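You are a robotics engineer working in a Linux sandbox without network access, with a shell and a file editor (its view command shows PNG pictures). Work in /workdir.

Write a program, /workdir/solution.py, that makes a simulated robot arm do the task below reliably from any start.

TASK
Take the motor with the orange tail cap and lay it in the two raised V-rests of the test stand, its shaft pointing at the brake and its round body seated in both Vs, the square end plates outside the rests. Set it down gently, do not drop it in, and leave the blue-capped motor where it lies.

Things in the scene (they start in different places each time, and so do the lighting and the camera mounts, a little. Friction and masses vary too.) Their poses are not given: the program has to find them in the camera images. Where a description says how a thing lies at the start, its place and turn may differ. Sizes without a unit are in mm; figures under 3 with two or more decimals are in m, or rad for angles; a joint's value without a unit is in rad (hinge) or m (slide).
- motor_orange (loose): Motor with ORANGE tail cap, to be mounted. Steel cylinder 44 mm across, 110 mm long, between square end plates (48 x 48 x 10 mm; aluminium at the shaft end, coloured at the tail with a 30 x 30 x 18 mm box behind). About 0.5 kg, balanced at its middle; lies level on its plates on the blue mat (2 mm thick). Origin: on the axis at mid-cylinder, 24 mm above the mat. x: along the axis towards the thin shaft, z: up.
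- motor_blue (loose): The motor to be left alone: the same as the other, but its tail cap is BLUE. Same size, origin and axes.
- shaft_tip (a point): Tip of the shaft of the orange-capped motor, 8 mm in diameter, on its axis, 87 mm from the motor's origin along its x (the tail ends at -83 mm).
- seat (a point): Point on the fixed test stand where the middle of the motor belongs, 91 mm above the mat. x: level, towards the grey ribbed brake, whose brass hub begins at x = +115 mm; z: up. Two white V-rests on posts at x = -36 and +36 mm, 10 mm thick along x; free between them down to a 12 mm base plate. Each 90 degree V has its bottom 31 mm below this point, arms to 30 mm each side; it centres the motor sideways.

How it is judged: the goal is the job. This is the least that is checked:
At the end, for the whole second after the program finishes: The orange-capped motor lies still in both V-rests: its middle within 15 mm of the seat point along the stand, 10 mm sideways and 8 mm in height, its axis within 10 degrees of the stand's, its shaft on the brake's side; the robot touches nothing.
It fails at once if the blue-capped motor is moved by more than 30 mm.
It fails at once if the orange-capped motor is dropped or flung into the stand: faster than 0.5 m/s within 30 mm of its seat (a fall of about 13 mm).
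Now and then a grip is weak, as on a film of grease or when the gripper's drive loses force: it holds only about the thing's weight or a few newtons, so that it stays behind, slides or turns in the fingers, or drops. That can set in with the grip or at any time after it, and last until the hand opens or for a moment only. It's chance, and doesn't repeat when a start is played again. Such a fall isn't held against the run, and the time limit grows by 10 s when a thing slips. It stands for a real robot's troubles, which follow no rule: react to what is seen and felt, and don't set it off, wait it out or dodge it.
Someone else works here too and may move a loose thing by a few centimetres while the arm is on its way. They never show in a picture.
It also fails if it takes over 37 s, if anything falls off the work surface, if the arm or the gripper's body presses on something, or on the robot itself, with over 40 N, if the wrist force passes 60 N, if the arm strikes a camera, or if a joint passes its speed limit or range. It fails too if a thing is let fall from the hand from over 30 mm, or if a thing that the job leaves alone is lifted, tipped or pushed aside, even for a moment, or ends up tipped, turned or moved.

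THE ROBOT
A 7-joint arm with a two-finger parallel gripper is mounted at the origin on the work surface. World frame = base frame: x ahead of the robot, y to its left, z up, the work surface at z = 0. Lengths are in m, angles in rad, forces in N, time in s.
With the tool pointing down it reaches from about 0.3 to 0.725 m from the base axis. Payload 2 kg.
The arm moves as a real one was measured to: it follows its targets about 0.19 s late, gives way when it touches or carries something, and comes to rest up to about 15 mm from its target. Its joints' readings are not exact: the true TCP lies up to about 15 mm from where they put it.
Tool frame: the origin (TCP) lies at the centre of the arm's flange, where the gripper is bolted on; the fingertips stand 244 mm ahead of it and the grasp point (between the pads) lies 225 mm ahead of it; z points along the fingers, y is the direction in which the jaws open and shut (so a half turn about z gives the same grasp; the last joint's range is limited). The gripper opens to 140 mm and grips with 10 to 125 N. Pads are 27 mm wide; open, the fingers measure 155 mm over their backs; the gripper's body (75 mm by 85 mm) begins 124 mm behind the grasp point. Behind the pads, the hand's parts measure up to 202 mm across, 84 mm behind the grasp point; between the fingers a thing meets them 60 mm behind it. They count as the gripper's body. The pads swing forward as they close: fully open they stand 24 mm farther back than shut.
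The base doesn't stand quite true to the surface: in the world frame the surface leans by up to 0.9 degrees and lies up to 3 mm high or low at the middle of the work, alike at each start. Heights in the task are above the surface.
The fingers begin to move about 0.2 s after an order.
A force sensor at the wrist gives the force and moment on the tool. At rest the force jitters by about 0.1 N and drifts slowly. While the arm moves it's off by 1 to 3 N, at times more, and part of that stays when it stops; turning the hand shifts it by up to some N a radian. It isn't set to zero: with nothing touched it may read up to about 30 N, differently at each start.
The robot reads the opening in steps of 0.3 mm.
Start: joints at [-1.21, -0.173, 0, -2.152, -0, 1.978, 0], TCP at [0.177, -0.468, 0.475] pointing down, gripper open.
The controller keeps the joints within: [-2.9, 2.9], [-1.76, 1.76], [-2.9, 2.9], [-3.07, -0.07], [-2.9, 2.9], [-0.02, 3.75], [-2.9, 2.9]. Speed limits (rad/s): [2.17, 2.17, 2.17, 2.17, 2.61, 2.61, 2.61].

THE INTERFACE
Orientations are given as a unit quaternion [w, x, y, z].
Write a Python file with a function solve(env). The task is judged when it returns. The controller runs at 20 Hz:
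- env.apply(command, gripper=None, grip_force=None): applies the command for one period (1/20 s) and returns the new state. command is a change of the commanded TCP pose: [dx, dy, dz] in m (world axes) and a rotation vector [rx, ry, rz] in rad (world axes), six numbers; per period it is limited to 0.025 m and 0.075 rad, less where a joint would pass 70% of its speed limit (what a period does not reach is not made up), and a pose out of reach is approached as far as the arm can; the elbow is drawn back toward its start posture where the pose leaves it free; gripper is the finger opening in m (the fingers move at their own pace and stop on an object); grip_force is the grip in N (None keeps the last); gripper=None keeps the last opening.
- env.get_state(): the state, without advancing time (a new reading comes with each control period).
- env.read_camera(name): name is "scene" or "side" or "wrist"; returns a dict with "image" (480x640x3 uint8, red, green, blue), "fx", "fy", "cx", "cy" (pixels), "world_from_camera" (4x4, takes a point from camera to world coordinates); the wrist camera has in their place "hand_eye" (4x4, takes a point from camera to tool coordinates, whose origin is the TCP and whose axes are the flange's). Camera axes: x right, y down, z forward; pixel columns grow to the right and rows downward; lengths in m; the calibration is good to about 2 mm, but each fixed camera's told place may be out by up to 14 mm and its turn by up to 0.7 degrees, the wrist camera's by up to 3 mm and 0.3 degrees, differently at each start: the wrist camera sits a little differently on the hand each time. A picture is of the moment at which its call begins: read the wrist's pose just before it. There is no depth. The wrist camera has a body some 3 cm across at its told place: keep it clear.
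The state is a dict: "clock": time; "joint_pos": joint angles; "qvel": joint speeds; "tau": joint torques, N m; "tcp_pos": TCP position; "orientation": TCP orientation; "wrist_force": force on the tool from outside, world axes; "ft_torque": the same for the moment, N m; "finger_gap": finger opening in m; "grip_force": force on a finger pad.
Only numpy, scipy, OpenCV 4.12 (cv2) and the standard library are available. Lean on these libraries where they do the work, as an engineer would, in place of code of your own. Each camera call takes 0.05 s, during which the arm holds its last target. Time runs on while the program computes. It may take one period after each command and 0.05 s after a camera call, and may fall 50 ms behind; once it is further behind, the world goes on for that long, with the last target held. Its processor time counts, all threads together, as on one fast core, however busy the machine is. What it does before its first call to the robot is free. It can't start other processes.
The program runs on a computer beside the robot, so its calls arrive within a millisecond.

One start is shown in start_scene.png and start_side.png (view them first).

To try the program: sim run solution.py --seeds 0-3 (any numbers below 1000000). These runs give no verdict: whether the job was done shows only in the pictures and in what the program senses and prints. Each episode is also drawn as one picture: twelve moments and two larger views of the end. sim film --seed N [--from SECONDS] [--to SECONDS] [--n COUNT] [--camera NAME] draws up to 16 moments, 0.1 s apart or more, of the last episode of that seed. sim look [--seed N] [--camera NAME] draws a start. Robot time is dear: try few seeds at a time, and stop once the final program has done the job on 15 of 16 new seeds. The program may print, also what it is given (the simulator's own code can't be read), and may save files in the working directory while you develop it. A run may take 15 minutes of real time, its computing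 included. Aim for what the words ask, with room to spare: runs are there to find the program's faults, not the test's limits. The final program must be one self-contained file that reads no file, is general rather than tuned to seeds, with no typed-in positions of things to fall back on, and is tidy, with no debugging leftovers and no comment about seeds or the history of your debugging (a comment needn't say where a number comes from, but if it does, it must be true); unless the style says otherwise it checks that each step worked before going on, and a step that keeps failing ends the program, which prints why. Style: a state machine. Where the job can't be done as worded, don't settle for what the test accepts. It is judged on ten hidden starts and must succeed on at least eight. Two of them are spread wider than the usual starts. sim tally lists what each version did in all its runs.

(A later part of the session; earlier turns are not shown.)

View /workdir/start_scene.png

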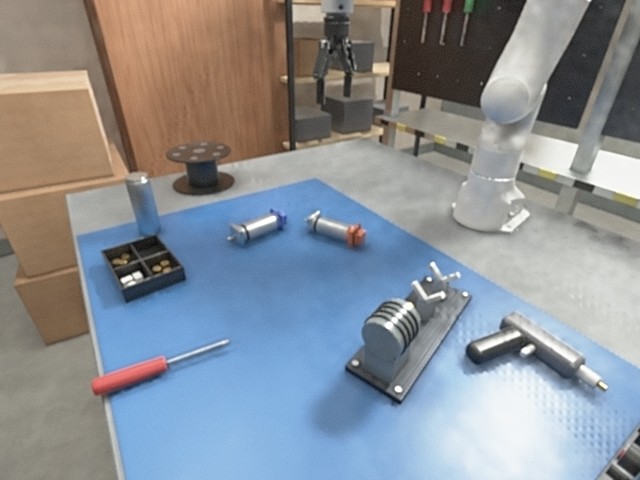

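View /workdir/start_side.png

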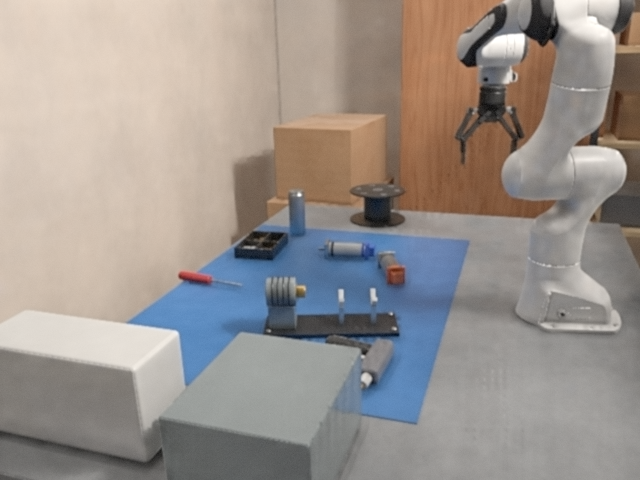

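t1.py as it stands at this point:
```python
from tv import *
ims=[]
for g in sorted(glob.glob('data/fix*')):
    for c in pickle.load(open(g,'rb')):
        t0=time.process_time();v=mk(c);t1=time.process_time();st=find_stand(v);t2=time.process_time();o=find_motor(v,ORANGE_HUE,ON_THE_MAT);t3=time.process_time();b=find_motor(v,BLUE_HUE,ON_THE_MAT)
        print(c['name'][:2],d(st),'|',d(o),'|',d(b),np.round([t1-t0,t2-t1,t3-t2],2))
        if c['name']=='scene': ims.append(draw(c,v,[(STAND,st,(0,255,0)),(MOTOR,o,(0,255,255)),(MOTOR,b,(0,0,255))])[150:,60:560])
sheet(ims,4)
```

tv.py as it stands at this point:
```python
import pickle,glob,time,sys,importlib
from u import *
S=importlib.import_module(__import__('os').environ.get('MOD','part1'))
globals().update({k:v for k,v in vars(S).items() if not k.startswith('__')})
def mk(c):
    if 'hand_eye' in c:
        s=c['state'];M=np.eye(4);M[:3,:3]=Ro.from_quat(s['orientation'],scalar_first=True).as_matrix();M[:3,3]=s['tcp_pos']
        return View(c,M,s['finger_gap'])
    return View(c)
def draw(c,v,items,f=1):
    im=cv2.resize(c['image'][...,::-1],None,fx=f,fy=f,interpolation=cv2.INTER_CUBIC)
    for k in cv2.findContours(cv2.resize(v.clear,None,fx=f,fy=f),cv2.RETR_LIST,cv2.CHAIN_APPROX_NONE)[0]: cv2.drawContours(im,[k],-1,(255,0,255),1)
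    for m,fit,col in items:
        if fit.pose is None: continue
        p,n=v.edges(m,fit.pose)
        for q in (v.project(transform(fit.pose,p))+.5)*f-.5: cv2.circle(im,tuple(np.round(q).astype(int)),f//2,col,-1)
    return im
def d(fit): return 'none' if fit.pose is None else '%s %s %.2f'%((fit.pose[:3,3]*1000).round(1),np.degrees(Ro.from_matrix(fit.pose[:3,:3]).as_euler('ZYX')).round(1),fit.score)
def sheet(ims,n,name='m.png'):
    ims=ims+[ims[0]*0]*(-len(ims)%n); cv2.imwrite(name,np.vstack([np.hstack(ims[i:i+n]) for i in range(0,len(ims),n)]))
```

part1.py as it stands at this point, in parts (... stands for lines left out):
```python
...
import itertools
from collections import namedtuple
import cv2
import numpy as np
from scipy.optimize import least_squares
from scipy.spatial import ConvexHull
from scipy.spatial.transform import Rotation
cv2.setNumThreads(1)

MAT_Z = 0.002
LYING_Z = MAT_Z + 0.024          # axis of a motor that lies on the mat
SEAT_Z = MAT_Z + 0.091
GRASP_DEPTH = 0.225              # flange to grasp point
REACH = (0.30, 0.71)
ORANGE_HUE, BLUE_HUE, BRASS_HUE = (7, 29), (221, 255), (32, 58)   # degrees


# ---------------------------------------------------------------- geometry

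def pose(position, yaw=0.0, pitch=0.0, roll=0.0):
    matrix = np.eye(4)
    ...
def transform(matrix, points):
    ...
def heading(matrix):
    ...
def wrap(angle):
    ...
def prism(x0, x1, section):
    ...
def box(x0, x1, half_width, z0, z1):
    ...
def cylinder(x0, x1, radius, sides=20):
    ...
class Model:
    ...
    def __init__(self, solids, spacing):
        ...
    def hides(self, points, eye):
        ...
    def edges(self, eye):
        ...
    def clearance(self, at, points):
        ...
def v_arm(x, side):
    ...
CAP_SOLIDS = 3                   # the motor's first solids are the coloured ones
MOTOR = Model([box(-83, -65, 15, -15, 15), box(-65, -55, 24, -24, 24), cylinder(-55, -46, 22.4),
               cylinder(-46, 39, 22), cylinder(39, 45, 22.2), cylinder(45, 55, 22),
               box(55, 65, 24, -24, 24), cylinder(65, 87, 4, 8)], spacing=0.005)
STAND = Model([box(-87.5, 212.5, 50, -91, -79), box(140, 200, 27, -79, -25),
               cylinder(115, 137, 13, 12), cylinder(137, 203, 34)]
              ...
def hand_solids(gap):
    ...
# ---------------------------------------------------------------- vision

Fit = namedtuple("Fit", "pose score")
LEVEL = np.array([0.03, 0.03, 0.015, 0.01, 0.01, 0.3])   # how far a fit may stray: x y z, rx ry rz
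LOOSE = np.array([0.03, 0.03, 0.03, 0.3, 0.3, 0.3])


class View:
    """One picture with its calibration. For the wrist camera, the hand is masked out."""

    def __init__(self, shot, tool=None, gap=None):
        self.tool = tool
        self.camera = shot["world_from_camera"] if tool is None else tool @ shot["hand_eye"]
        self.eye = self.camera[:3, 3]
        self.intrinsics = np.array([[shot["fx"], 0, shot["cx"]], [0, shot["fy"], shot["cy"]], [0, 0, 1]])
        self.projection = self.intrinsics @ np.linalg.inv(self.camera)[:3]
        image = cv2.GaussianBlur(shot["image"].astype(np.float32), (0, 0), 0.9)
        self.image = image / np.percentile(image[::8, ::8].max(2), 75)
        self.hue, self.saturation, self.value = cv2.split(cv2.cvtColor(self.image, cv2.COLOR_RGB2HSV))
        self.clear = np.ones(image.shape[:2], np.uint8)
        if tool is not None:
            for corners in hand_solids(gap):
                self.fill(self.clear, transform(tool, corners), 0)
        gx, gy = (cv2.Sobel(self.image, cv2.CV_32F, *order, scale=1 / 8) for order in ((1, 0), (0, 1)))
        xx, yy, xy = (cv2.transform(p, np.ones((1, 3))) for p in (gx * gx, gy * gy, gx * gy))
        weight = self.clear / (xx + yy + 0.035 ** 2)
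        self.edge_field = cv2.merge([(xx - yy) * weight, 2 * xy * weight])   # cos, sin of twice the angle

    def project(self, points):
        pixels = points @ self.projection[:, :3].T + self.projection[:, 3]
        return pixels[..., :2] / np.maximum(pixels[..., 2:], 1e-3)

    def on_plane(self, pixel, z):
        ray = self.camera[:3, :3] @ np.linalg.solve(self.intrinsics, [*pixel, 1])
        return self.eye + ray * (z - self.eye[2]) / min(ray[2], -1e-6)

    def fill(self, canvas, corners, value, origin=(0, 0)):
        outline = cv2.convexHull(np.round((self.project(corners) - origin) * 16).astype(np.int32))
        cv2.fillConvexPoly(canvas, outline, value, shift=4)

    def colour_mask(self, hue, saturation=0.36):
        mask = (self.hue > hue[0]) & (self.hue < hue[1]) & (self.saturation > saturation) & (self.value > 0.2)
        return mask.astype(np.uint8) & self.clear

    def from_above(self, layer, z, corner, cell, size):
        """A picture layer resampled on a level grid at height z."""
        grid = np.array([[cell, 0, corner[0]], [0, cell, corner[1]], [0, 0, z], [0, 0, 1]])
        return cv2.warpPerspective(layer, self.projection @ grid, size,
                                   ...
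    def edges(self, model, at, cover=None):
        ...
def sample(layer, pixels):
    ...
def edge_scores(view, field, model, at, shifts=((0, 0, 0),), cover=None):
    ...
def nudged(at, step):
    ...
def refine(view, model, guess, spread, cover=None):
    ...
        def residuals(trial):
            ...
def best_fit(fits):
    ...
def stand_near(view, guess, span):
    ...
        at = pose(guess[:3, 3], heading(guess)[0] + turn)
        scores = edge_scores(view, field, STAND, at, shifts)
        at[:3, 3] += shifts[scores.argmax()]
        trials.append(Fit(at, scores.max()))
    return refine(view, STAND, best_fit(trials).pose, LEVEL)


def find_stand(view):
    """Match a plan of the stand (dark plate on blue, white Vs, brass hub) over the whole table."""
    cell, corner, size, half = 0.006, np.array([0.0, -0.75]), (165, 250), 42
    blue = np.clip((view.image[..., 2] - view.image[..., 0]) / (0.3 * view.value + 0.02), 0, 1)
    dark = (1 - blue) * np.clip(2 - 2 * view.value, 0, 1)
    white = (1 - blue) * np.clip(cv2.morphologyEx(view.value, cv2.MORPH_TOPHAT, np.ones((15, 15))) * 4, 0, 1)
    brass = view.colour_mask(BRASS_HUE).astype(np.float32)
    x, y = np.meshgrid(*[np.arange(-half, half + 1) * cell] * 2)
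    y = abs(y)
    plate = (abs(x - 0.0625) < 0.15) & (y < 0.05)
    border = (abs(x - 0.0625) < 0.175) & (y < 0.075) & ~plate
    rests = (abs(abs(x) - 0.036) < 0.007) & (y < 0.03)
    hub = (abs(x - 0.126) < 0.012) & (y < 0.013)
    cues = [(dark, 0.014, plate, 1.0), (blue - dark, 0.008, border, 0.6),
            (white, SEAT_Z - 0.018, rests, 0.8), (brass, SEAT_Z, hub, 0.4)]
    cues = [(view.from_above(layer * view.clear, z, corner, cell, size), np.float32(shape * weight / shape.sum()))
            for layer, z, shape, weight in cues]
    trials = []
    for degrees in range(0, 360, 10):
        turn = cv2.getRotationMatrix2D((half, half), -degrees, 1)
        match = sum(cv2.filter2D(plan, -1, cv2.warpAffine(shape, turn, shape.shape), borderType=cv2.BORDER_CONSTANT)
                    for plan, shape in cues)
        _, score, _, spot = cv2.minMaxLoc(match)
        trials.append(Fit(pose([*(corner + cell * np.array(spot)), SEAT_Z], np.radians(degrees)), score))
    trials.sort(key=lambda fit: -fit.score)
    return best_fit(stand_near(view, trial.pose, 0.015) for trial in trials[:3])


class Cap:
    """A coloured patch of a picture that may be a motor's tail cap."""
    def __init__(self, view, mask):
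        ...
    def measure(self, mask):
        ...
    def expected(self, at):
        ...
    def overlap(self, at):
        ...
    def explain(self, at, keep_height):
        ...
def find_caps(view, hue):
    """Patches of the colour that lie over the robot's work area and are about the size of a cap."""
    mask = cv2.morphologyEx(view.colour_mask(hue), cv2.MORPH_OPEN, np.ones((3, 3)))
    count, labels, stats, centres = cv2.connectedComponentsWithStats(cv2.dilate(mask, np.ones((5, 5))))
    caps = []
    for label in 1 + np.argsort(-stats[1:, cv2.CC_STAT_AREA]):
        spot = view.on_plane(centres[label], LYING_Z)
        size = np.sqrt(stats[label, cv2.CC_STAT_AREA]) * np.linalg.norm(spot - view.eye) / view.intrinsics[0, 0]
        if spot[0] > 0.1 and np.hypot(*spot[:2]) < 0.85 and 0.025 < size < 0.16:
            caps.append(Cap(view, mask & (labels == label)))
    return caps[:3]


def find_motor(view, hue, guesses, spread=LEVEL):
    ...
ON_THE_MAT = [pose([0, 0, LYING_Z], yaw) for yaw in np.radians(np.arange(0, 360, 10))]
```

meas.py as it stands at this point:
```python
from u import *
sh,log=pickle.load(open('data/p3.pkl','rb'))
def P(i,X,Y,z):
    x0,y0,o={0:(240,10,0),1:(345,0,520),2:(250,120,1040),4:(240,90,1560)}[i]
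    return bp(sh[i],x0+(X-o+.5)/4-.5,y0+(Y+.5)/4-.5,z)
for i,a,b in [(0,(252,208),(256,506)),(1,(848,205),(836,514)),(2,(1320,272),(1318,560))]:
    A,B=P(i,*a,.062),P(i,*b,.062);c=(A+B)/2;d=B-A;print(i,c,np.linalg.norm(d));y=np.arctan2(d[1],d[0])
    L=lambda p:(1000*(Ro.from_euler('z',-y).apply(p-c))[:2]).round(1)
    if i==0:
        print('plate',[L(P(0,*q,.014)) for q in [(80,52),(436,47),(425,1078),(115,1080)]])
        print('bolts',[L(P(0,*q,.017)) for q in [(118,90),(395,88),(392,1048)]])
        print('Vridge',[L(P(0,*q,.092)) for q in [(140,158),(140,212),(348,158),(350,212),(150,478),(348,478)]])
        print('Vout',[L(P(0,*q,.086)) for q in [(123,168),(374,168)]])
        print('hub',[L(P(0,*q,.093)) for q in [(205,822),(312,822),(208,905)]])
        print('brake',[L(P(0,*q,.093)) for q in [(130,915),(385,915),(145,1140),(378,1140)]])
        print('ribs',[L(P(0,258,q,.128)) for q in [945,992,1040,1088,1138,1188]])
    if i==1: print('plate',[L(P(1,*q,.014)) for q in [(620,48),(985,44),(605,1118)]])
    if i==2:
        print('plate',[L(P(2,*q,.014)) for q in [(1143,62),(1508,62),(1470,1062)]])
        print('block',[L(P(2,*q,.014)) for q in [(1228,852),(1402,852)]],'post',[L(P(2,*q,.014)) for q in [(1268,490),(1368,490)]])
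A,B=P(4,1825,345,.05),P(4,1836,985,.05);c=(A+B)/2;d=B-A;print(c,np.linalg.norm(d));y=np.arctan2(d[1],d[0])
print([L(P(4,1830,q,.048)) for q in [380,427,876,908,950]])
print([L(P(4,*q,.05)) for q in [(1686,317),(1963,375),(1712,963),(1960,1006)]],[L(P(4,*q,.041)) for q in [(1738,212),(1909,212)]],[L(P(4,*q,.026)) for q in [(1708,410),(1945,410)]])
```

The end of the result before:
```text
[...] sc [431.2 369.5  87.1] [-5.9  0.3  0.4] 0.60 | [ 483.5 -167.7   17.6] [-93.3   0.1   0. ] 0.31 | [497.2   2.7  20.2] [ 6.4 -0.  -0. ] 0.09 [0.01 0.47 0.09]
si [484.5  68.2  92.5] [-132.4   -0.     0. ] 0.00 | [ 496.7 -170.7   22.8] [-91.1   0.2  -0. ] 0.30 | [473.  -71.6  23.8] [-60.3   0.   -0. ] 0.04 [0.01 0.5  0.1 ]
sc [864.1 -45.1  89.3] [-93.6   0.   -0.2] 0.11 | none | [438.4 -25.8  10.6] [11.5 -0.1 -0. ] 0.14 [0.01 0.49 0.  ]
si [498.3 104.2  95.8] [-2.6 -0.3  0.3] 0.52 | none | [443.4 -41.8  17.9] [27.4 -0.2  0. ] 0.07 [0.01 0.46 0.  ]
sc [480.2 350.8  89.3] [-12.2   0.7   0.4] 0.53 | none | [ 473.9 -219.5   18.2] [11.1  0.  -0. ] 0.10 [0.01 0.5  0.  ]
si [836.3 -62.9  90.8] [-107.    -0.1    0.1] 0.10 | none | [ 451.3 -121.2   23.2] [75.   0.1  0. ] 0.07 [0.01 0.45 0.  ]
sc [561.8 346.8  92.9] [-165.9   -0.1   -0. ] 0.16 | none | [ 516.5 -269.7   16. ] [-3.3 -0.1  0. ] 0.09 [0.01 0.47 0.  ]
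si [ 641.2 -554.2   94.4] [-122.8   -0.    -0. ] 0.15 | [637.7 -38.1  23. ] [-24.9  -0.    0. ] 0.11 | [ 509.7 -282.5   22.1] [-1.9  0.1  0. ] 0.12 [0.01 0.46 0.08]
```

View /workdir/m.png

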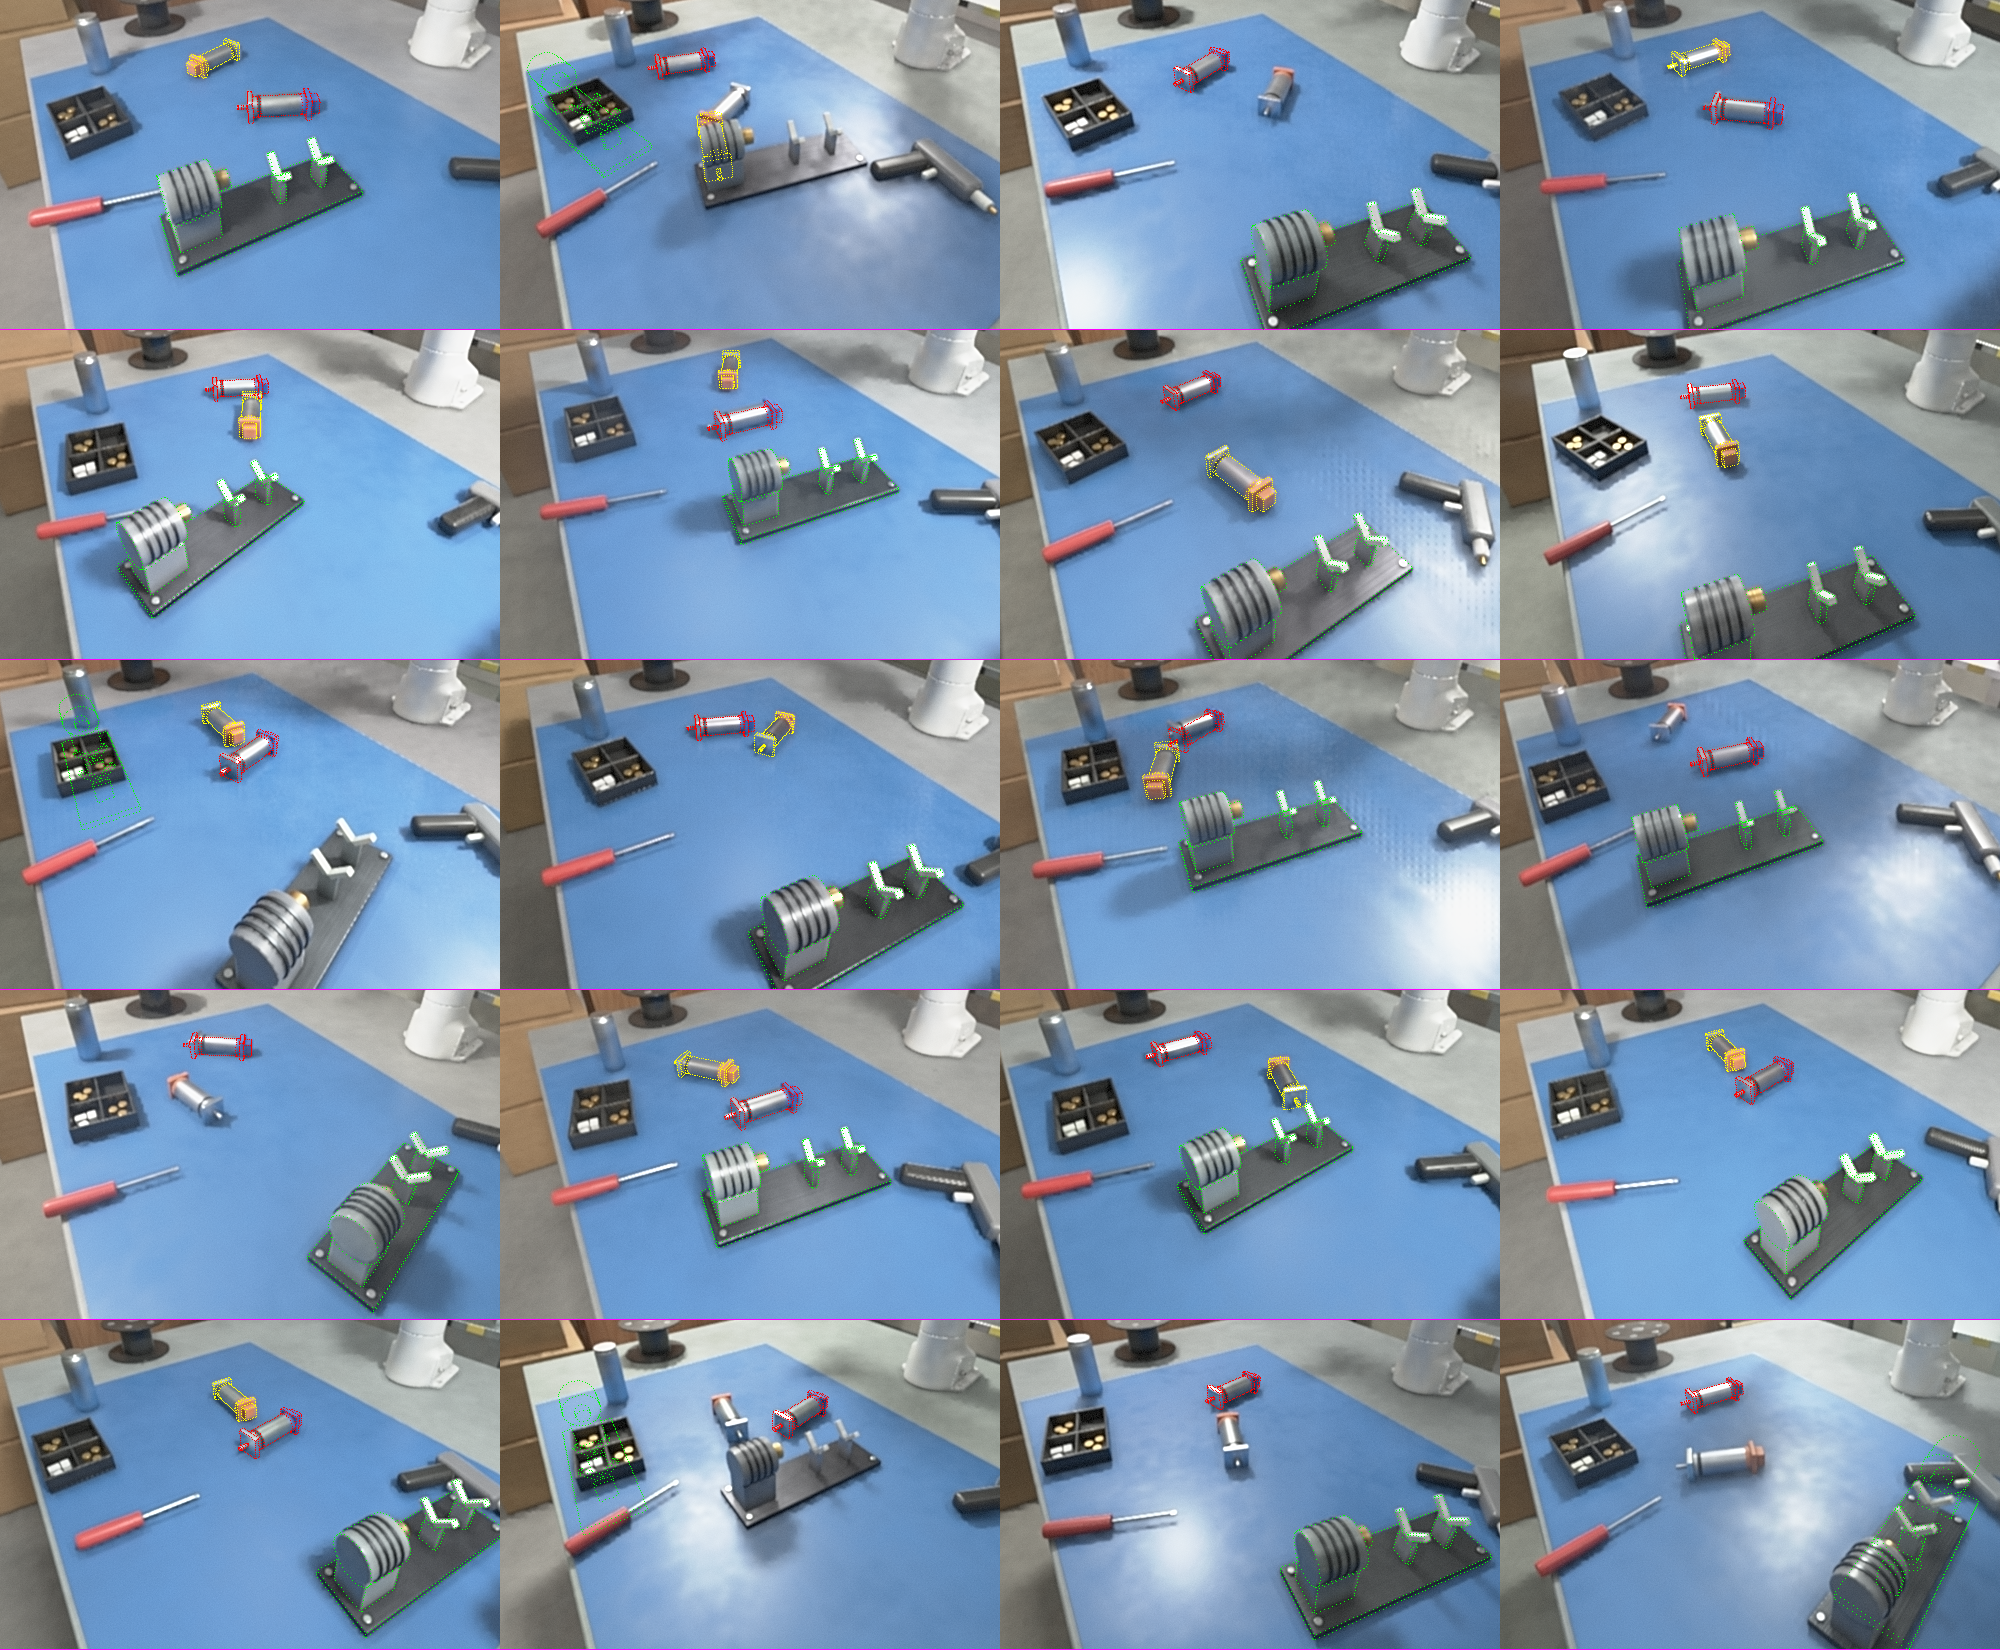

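```bash
cd /workdir; python3 - <<'E'
s=open('part1.py').read()
a=s.index("        gx, gy = (cv2.Sobel");b=s.index("    def project")
s=s[:a]+"        self.edge_field = edge_field(self.image) * self.clear[..., None]\n\n"+s[b:]
s=s.replace('''class View:''','''def edge_field(image):
    """Cosine and sine of twice the gradient's direction, fading out where the contrast is low."""
    gx, gy = (cv2.Sobel(image, cv2.CV_32F, *order, scale=1 / 8) for order in ((1, 0), (0, 1)))
    xx, yy, xy = (cv2.transform(p, np.ones((1, 3))) for p in (gx * gx, gy * gy, gx * gy))
    strength = xx + yy + 0.035 ** 2
    return cv2.merge([(xx - yy) / strength, 2 * xy / strength])


class View:''')
a=s.index("def find_stand");b=s.index("class Cap")
s=s[:a]+'''def find_stand(view):
    """Match the outline of the base plate over the whole table; the full model then decides."""
    cell, corner, size, half = 0.005, np.array([0.0, -0.6]), (190, 250), 46
    plan = edge_field(view.from_above(view.image, MAT_Z + 0.008, corner, cell, size))
    plan *= cv2.erode(view.from_above(view.clear, MAT_Z + 0.008, corner, cell, size), None)[..., None]
    plan = cv2.GaussianBlur(plan, (0, 0), 1.0)
    trials = []
    for yaw in np.radians(np.arange(0, 180, 5)):
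        shape = np.zeros((2 * half + 1, 2 * half + 1, 3), np.uint8)
        outline = transform(pose([0, 0, 0], yaw), box(-150, 150, 50, 0, 0))[:, :2] / cell + half
        cv2.fillConvexPoly(shape, cv2.convexHull(np.int32(outline * 16)), (255,) * 3, cv2.LINE_AA, 4)
        template = edge_field(cv2.GaussianBlur(np.float32(shape) / 1000, (0, 0), 0.8))
        match = cv2.matchTemplate(cv2.copyMakeBorder(plan, *[half] * 4, cv2.BORDER_CONSTANT), template, cv2.TM_CCORR)
        _, score, _, spot = cv2.minMaxLoc(match)
        trials.append(Fit(pose([*(corner + cell * np.array(spot)), SEAT_Z], yaw), score))
    fits = []
    for trial in sorted(trials, key=lambda fit: -fit.score)[:6]:
        for turn in (0, np.pi):
            fits.append(stand_near(view, trial.pose @ pose([0, 0, 0], turn) @ pose([-0.0625, 0, 0]), 0.015))
            if fits[-1].score > 0.45:
                return fits[-1]
    return best_fit(fits)


'''+s[b:]
s=s.replace('''    def colour_mask(self, hue, saturation=0.36):
        mask = (self.hue > hue[0]) & (self.hue < hue[1]) & (self.saturation > saturation) & (self.value > 0.2)
''','''    def colour_mask(self, hue):
        mask = ((self.hue - hue[0]) % 360 < hue[1] - hue[0]) & (self.saturation > 0.22) & (self.value > 0.25)
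''')
s=s.replace("ORANGE_HUE, BLUE_HUE, BRASS_HUE = (7, 29), (221, 255), (32, 58) ","ORANGE_HUE, BLUE_HUE = (0, 30), (221, 255) ")
s=s.replace("np.ones((3, 3)))\n    count, labels","np.ones((2, 2)))\n    _, labels")
open('part1.py','w').write(s)
E
OPENBLAS_NUM_THREADS=1 python3 t1.py
cat > t2.py <<'E'
from tv import *
sh=pickle.load(open('data/p3.pkl','rb'))[0]+pickle.load(open('data/p1_65547.pkl','rb'))[0][3:]
ims=[]
for i,c in enumerate(sh):
    if c['name']!='wrist':continue
    t0=time.process_time();v=mk(c);t1=time.process_time();st=stand_near(v,pose([.53,.315,SEAT_Z],-.03),.03);t2=time.process_time()
    if i in(6,7,8,9,10,11,12,13):
        g=v.tool@pose([0,0,.228],0,0,np.pi); o=find_motor(v,ORANGE_HUE,[g],LOOSE)
        print('   inhand',d(Fit(np.linalg.inv(v.tool)@o.pose,0)))
        if i>7: st=refine(v,STAND,pose([.5402,.323,SEAT_Z],-.09),LEVEL,(MOTOR,o.pose))
    else: o=find_motor(v,ORANGE_HUE,ON_THE_MAT)
    t3=time.process_time();b=find_motor(v,BLUE_HUE,ON_THE_MAT)
    print(i,d(st),'|',d(o),'|',d(b),np.round([t1-t0,t2-t1,t3-t2],2))
    if i in(0,2,3,4,5,7,9,13,16): ims.append(draw(c,v,[(STAND,st,(0,255,0)),(MOTOR,o,(0,255,255)),(MOTOR,b,(0,0,255))],2)[:,300:1000])
sheet(ims[:6],3,'m2.png');sheet(ims[6:],3,'m3.png')
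E
OPENBLAS_NUM_THREADS=1 python3 t2.py
```

View /workdir/m2.png

```text
sc [591.8 180.5  88.5] [-7.1  0.8  0.3] 0.63 | [ 507.  -283.1   18.4] [-162.4    0.1    0. ] 0.28 | [492.  -17.8  21.2] [-28.7   0.   -0. ] 0.18 [0.02 0.37 0.12]
si [614.3 176.1  86.1] [-6.5 -0.1  0.3] 0.52 | [ 544.9 -290.    28.9] [-132.1   -0.1    0. ] 0.08 | [516.9   1.6  22.5] [-20.6   0.    0. ] 0.19 [0.02 0.3  0.09]
sc [508.1 147.7  88. ] [-12.9   0.3   0.2] 0.52 | [661.1  53.2  26.1] [71.1  0.1  0. ] 0.14 | [ 587.2 -292.6   17. ] [-13.1  -0.1  -0. ] 0.22 [0.02 0.3  0.13]
si [536.5 146.7  90.3] [-13.5   0.    0.4] 0.43 | [626.7 -76.   26.2] [-121.1   -0.1   -0. ] 0.06 | [ 608.9 -287.8   21.7] [-20.7   0.1   0. ] 0.16 [0.01 0.73 0.16]
sc [528.3 336.7  81.2] [-13.3   0.4   0.5] 0.53 | [470.6 -40.2  17.4] [39.8  0.   0. ] 0.12 | [ 565.7 -213.9   15.2] [21.4 -0.1 -0. ] 0.17 [0.01 0.87 0.15]
si [ 838.7 -230.    99.5] [-85.6  -0.    0.1] 0.21 | [465.7 -33.4  21.3] [40.6  0.  -0. ] 0.14 | [ 557.2 -199.1   21.4] [17.8 -0.  -0. ] 0.13 [0.02 0.82 0.12]
sc [608.6 309.7  97.5] [-14.2   0.5   0.4] 0.62 | [ 550.  -269.4   28.6] [4.2 0.1 0. ] 0.15 | [557.  -29.3  21.5] [-42.8  -0.   -0. ] 0.17 [0.02 0.37 0.09]
si [  91.3 -343.2   94.1] [87.1  0.  -0. ] 0.29 | [ 547.3 -227.9   13.6] [ 5.2  0.1 -0. ] 0.16 | [553.8  26.6  21.7] [-46.  -0.   0.] 0.25 [0.02 0.85 0.15]
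sc [647.  125.1  85.4] [11.8 -0.3  0.2] 0.51 | [ 497.9 -122.5   24. ] [-122.3   -0.     0. ] 0.43 | [ 475.9 -238.3   32.7] [-24.4  -0.    0. ] 0.08 [0.02 0.31 0.17]
si [664.3 140.4  66.9] [11.2 -0.   0.3] 0.48 | [490.1 -46.8  23.3] [-123.4    0.1   -0. ] 0.23 | [ 459.9 -177.2   20.6] [-21.2   0.    0. ] 0.16 [0.02 0.35 0.1 ]
sc [490.5 183.6  86.9] [-9.7 -0.   0.3] 0.53 | [ 475.3 -295.    24.5] [-121.1    0.1    0. ] 0.30 | [547.8 -75.6  10.9] [-9.9 -0.1  0. ] 0.11 [0.02 0.35 0.1 ]
si [499.2 183.5  77.2] [-9.   0.1  0.4] 0.48 | [ 474.3 -257.8   24.6] [-113.2    0.1    0. ] 0.23 | [544.9 -30.9  19.8] [-3.1 -0.   0. ] 0.09 [0.02 0.33 0.09]
sc [596.3 311.8  93.1] [-179.7   -0.    -0.2] 0.26 | [634.   70.4  22.9] [-79.4  -0.    0. ] 0.34 | [ 572.4 -279.5   16.9] [ 9.9 -0.1 -0. ] 0.20 [0.02 0.84 0.16]
si [267.6 305.1  90.6] [89.7  0.  -0.1] 0.24 | [633.7  54.8  27.5] [-79.9   0.1   0. ] 0.39 | [ 498.1 -317.9   25.1] [-112.9    0.     0. ] 0.03 [0.02 0.78 0.12]
sc [ 849.7 -178.3   87.7] [-74.5   0.1  -0.1] 0.15 | [609.8 -93.8  16.6] [-97.4  -0.   -0.1] 0.32 | [ 535.1 -284.2   18.5] [-17.2  -0.   -0. ] 0.10 [0.02 0.92 0.16]
si [432.1 397.8 103.1] [91.4  0.3 -0. ] 0.23 | [ 633.8 -102.4   18.7] [-95.6   0.2  -0. ] 0.22 | [ 552.2 -290.3   23.9] [-20.2  -0.   -0. ] 0.21 [0.02 0.77 0.09]
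sc [577.8 269.   80.8] [18.  0. -0.] 0.50 | [ 518.2 -192.    23.3] [-91.2  -0.1  -0. ] 0.31 | [528.2 -56.2  14.5] [19.6 -0.1 -0. ] 0.10 [0.02 0.41 0.17]
si [ 891.3 -565.4   94.1] [110.2   0.    0.1] 0.32 | [ 497.8 -214.9   21.6] [-90.2   0.1   0. ] 0.22 | [515.4 -63.9  14.4] [15.4 -0.   0. ] 0.12 [0.02 0.75 0.13]
sc [529.6 321.1  92.8] [-4.3  0.3  0.3] 0.57 | [ 443.5 -143.8   28.6] [33.8  0.2 -0. ] 0.14 | [ 535.6 -256.1   18.4] [-19.4  -0.    0. ] 0.19 [0.02 0.37 0.14]
si [793.6 152.1  81.3] [117.    0.1  -0. ] 0.25 | [ 431.1 -118.7   21.9] [35.2 -0.1 -0. ] 0.18 | [ 536.1 -208.6   19.9] [-18.1   0.1   0. ] 0.10 [0.02 0.93 0.12]
sc [551.6 159.   79. ] [-11.9  -0.1   0.3] 0.56 | [ 704.  -114.8   26.1] [-120.3   -0.2    0. ] 0.34 | [ 574. -229.   23.] [20.3 -0.   0. ] 0.10 [0.02 0.32 0.13]
si [555.5 167.8  80.4] [-12.    0.1   0.3] 0.53 | [697.4 -97.3  21.4] [-114.8    0.1    0. ] 0.22 | [ 553.6 -235.3   17.8] [12.5 -0.1  0. ] 0.08 [0.02 0.32 0.1 ]
sc [612.5 153.2  95.1] [-11.    0.2   0.4] 0.56 | [ 593.1 -315.2   28.7] [45.9  0.2 -0. ] 0.06 | [541.6 -95.   20.7] [-13.5   0.    0. ] 0.14 [0.02 0.31 0.09]
si [622.1 156.6  77.1] [-11.7   0.2   0.2] 0.49 | [ 584.8 -262.7   19. ] [48.5 -0.1  0. ] 0.13 | [506.9 -77.3  28.6] [-81.3  -0.1  -0. ] 0.05 [0.02 0.33 0.16]
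sc [452.6 298.3  82.4] [15.5  0.2  0.4] 0.50 | [666.7 -79.1  15.6] [101.8  -0.1   0. ] 0.11 | [ 539.9 -227.9   29. ] [-34.1  -0.1  -0. ] 0.06 [0.02 0.29 0.13]
si [770.1 273.1  88.9] [124.   0.   0.] 0.23 | [667.3 -68.9  27. ] [111.3   0.1  -0. ] 0.03 | [ 530.5 -256.3   22.9] [-39.6   0.1   0. ] 0.19 [0.02 0.79 0.09]
sc [557.4 218.5  80.3] [-11.6   0.2   0.2] 0.61 | [ 590.1 -197.1   10.5] [-55.    0.1  -0. ] 0.26 | [553.8  10.2  12.9] [-6.7 -0.1  0. ] 0.18 [0.02 0.4  0.09]
si [584.1 216.6  82.6] [-12.3  -0.1   0.3] 0.53 | [ 608.  -176.5   25.1] [-54.6   0.1   0. ] 0.39 | [569.7  15.2  21. ] [-8.5 -0.  -0. ] 0.17 [0.01 0.31 0.1 ]
sc [553.4 150.3  88.8] [-1.7 -0.1  0.2] 0.56 | [451.  -14.6  23.7] [69.9  0.1  0. ] 0.13 | [ 574.6 -307.    15.1] [-4.3 -0.1  0. ] 0.11 [0.01 0.29 0.15]
si [551.2 134.7  94.6] [-2.  -0.2  0.3] 0.54 | [446.4 -43.7  24.4] [67.3  0.2 -0. ] 0.14 | [ 570.4 -327.6   18.9] [-7.7  0.1  0. ] 0.11 [0.02 0.26 0.09]
sc [522.3 261.   82. ] [5.6 0.4 0.4] 0.60 | [ 512.5 -239.9   18.8] [-93.6   0.2  -0. ] 0.42 | [503.3 -69.8  19. ] [12. -0. -0.] 0.10 [0.02 0.27 0.13]
si [ 523.4 -231.4   89.9] [-90.6   0.   -0. ] 0.20 | [ 519.3 -284.1   27.3] [-93.1   0.   -0. ] 0.37 | [502.9 -83.2  30.6] [12.2 -0.   0. ] 0.10 [0.01 0.79 0.13]
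sc [431.2 369.5  87.1] [-5.9  0.3  0.4] 0.60 | [ 484.  -168.6   16.4] [-92.3   0.1  -0. ] 0.41 | [497.7   7.5  20.2] [ 6.1 -0.1  0. ] 0.08 [0.02 0.43 0.11]
si [ 923.1 -549.6   90.8] [113.    0.    0.1] 0.21 | [ 496.2 -167.3   23.7] [-90.6   0.1  -0. ] 0.39 | [474.5 -73.1  21.6] [-60.5   0.1   0. ] 0.06 [0.02 0.74 0.09]
sc [482.6 120.8  69.2] [-3.1  0.3  0.3] 0.56 | [599.2 -83.6  21. ] [68.2 -0.1  0. ] 0.07 | [438.8 -25.1  11. ] [11.7 -0.1 -0. ] 0.16 [0.02 0.35 0.18]
si [498.2 104.7  96.1] [-2.8 -0.2  0.3] 0.52 | [ 597.8 -160.5   17.6] [76.5 -0.1 -0. ] 0.08 | [446.4 -60.2  24.7] [15.2 -0.1 -0. ] 0.19 [0.02 0.27 0.1 ]
sc [480.1 350.8  89.2] [-12.1   0.7   0.4] 0.53 | [ 504.2 -602.4   27.5] [-108.9    0.    -0. ] 0.11 | [ 475.  -218.1   18.9] [11.1  0.  -0. ] 0.15 [0.02 0.34 0.16]
si [777.6 116.3  86.9] [121.    0.    0.1] 0.26 | [613.2 -31.4  22.2] [68.2 -0.1 -0. ] 0.09 | [ 412.5 -262.2   27.1] [-111.8   -0.     0. ] 0.08 [0.02 0.8  0.09]
sc [488.  323.9  83.5] [12.1 -0.  -0.1] 0.41 | [641.2  -4.6  19.4] [-26.1  -0.    0. ] 0.19 | [ 516.2 -270.4   15.7] [-3.5 -0.1  0. ] 0.14 [0.02 0.85 0.13]
si [ 861.9 -304.4   92.8] [-90.1  -0.   -0.1] 0.21 | [629.1 -23.7  26.5] [-27.9  -0.1  -0. ] 0.19 | [ 428.9 -328.5   24.2] [-105.6    0.    -0. ] 0.12 [0.02 0.85 0.13]
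0 [540.1 322.6  93.5] [-5.1 -0.1 -0.1] 0.65 | none | [535.4 557.2  30.8] [-0.1  0.   0. ] 0.06 [0.02 0.1  0.01]
1 [539.1 322.7  86.1] [-5.2 -0.2  0.6] 0.60 | none | [525.4 471.2  37.5] [-82.1   0.1   0. ] 0.04 [0.02 0.12 0.01]
2 [538.1 322.8 101.3] [-4.9 -0.2 -0.2] 0.70 | none | [535.4 626.5  28.6] [78.9 -0.  -0. ] 0.03 [0.02 0.08 0.01]
3 [500. 285.  93.] [-7.7  0.   0. ] 0.00 | [ 439.5 -151.7   21. ] [32.  -0.  -0.1] 0.38 | [ 459.7 -178.2   28.3] [122.6   0.1  -0. ] 0.06 [0.02 0.01 0.13]
4 [500. 285.  93.] [-7.7  0.   0. ] 0.00 | [ 438.1 -148.2   27.5] [33.3 -0.2 -0. ] 0.55 | [ 546.6 -248.8   21.6] [-14.9  -0.   -0. ] 0.13 [0.02 0.01 0.1 ]
5 [500. 285.  93.] [-7.7  0.   0. ] 0.00 | [ 437.9 -146.4   26. ] [33.5 -0.2  0. ] 0.59 | [ 538.  -248.6   27.9] [-18.5   0.    0. ] 0.17 [0.02 0.01 0.13]
   inhand [  5.7  -1.3 231. ] [  0.1   3.1 179.4] 0.00
6 [500. 285.  93.] [-7.7  0.   0. ] 0.00 | [ 439.8 -148.    28.5] [33.5 -2.3 -0.5] 0.65 | [ 538.6 -247.2   21.5] [-16.9  -0.   -0. ] 0.33 [0.02 0.01 0.03]
   inhand [  6.   -1.4 233.6] [ -0.1   3.1 179.1] 0.00
7 [500. 285.  93.] [-7.7  0.   0. ] 0.00 | [ 444.8 -146.2  166.1] [33.6 -3.3 -1.1] 0.65 | [ 547.4 -256.7   21.2] [-18.6   0.1  -0. ] 0.12 [0.02 0.01 0.03]
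   inhand [  5.1  -1.2 231.4] [   0.4    2.1 -178.5] 0.00
8 [538.2 324.1  88.4] [-4.9 -0.1  0.5] 0.71 | [584.2 210.9 169.1] [-5.  -2.3  2.4] 0.62 | [414.7 597.9  27.8] [89.9  0.  -0. ] 0.06 [0.02 0.08 0.04]
   inhand [  4.8  -0.4 229.8] [   0.6    1.5 -179.2] 0.00
9 [536.4 323.8 100. ] [-4.7 -0.   0. ] 0.73 | [536.7 313.5 133. ] [-5.3 -0.2  0.7] 0.52 | [578.1 671.   25.4] [69.2 -0.   0. ] 0.11 [0.02 0.06 0.04]
   inhand [  5.   -0.6 231.4] [   0.8    1.6 -178.9] 0.00
10 [542.7 324.3  92.7] [-4.9 -0.   0.1] 0.48 | [543.4 321.  102.2] [-5.2 -1.1  1. ] 0.67 | [446.9 485.4  26.1] [-98.5   0.   -0. ] 0.01 [0.02 0.06 0.05]
   inhand [  4.8  -0.6 229.1] [   0.9    1.9 -178. ] 0.00
11 [544.7 324.   91.7] [-4.9 -0.   0.1] 0.41 | [544.9 323.  102. ] [-5.7 -1.7  2. ] 0.63 | [437.6 485.2  31. ] [-109.6    0.    -0. ] 0.01 [0.02 0.07 0.06]
   inhand [  3.8  -9.8 203.6] [ -0.5   1.8 177.6] 0.00
12 [542.7 325.1  93.1] [-3.9  0.   0. ] 0.51 | [544.5 324.1 100.8] [-4.8 -1.2 -3. ] 0.67 | [543.8 611.9  26. ] [69.7 -0.  -0. ] 0.11 [0.02 0.06 0.04]
   inhand [ -3.1  -6.  327.8] [  -0.2    0.4 -177.5] 0.00
13 [538.2 323.7  94.1] [-5.   0.1  0.1] 0.82 | [547.4 322.5 111. ] [-5.3 -1.8  2.4] 0.49 | [365.2 548.   24.4] [-169.6   -0.    -0. ] 0.03 [0.02 0.06 0.04]
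16 [500. 285.  93.] [-7.7  0.   0. ] 0.00 | [ 438.4 -153.    20.8] [32.1 -0.   0. ] 0.40 | [ 542.2 -257.8   26.3] [-19.4   0.   -0. ] 0.14 [0.02 0.01 0.11]
17 [500. 285.  93.] [-7.7  0.   0. ] 0.00 | [ 435.6 -146.4   21.1] [36.2  0.1  0. ] 0.33 | [ 536.8 -253.    19.8] [-20.  -0.   0.] 0.32 [0.02 0.01 0.11]
18 [540.7 321.3  90.2] [-4.9  0.1  0.1] 0.66 | [ 442.9 -154.5   18.7] [30.8 -0.1 -0. ] 0.33 | [ 481.7 -296.    27.6] [-102.7    0.    -0. ] 0.07 [0.02 0.06 0.12]
19 [538.7 322.6  90.8] [-5.   0.1  0.1] 0.61 | none | [393.9 -72.5  26.7] [119.4   0.   -0. ] 0.00 [0.02 0.05 0.01]
```

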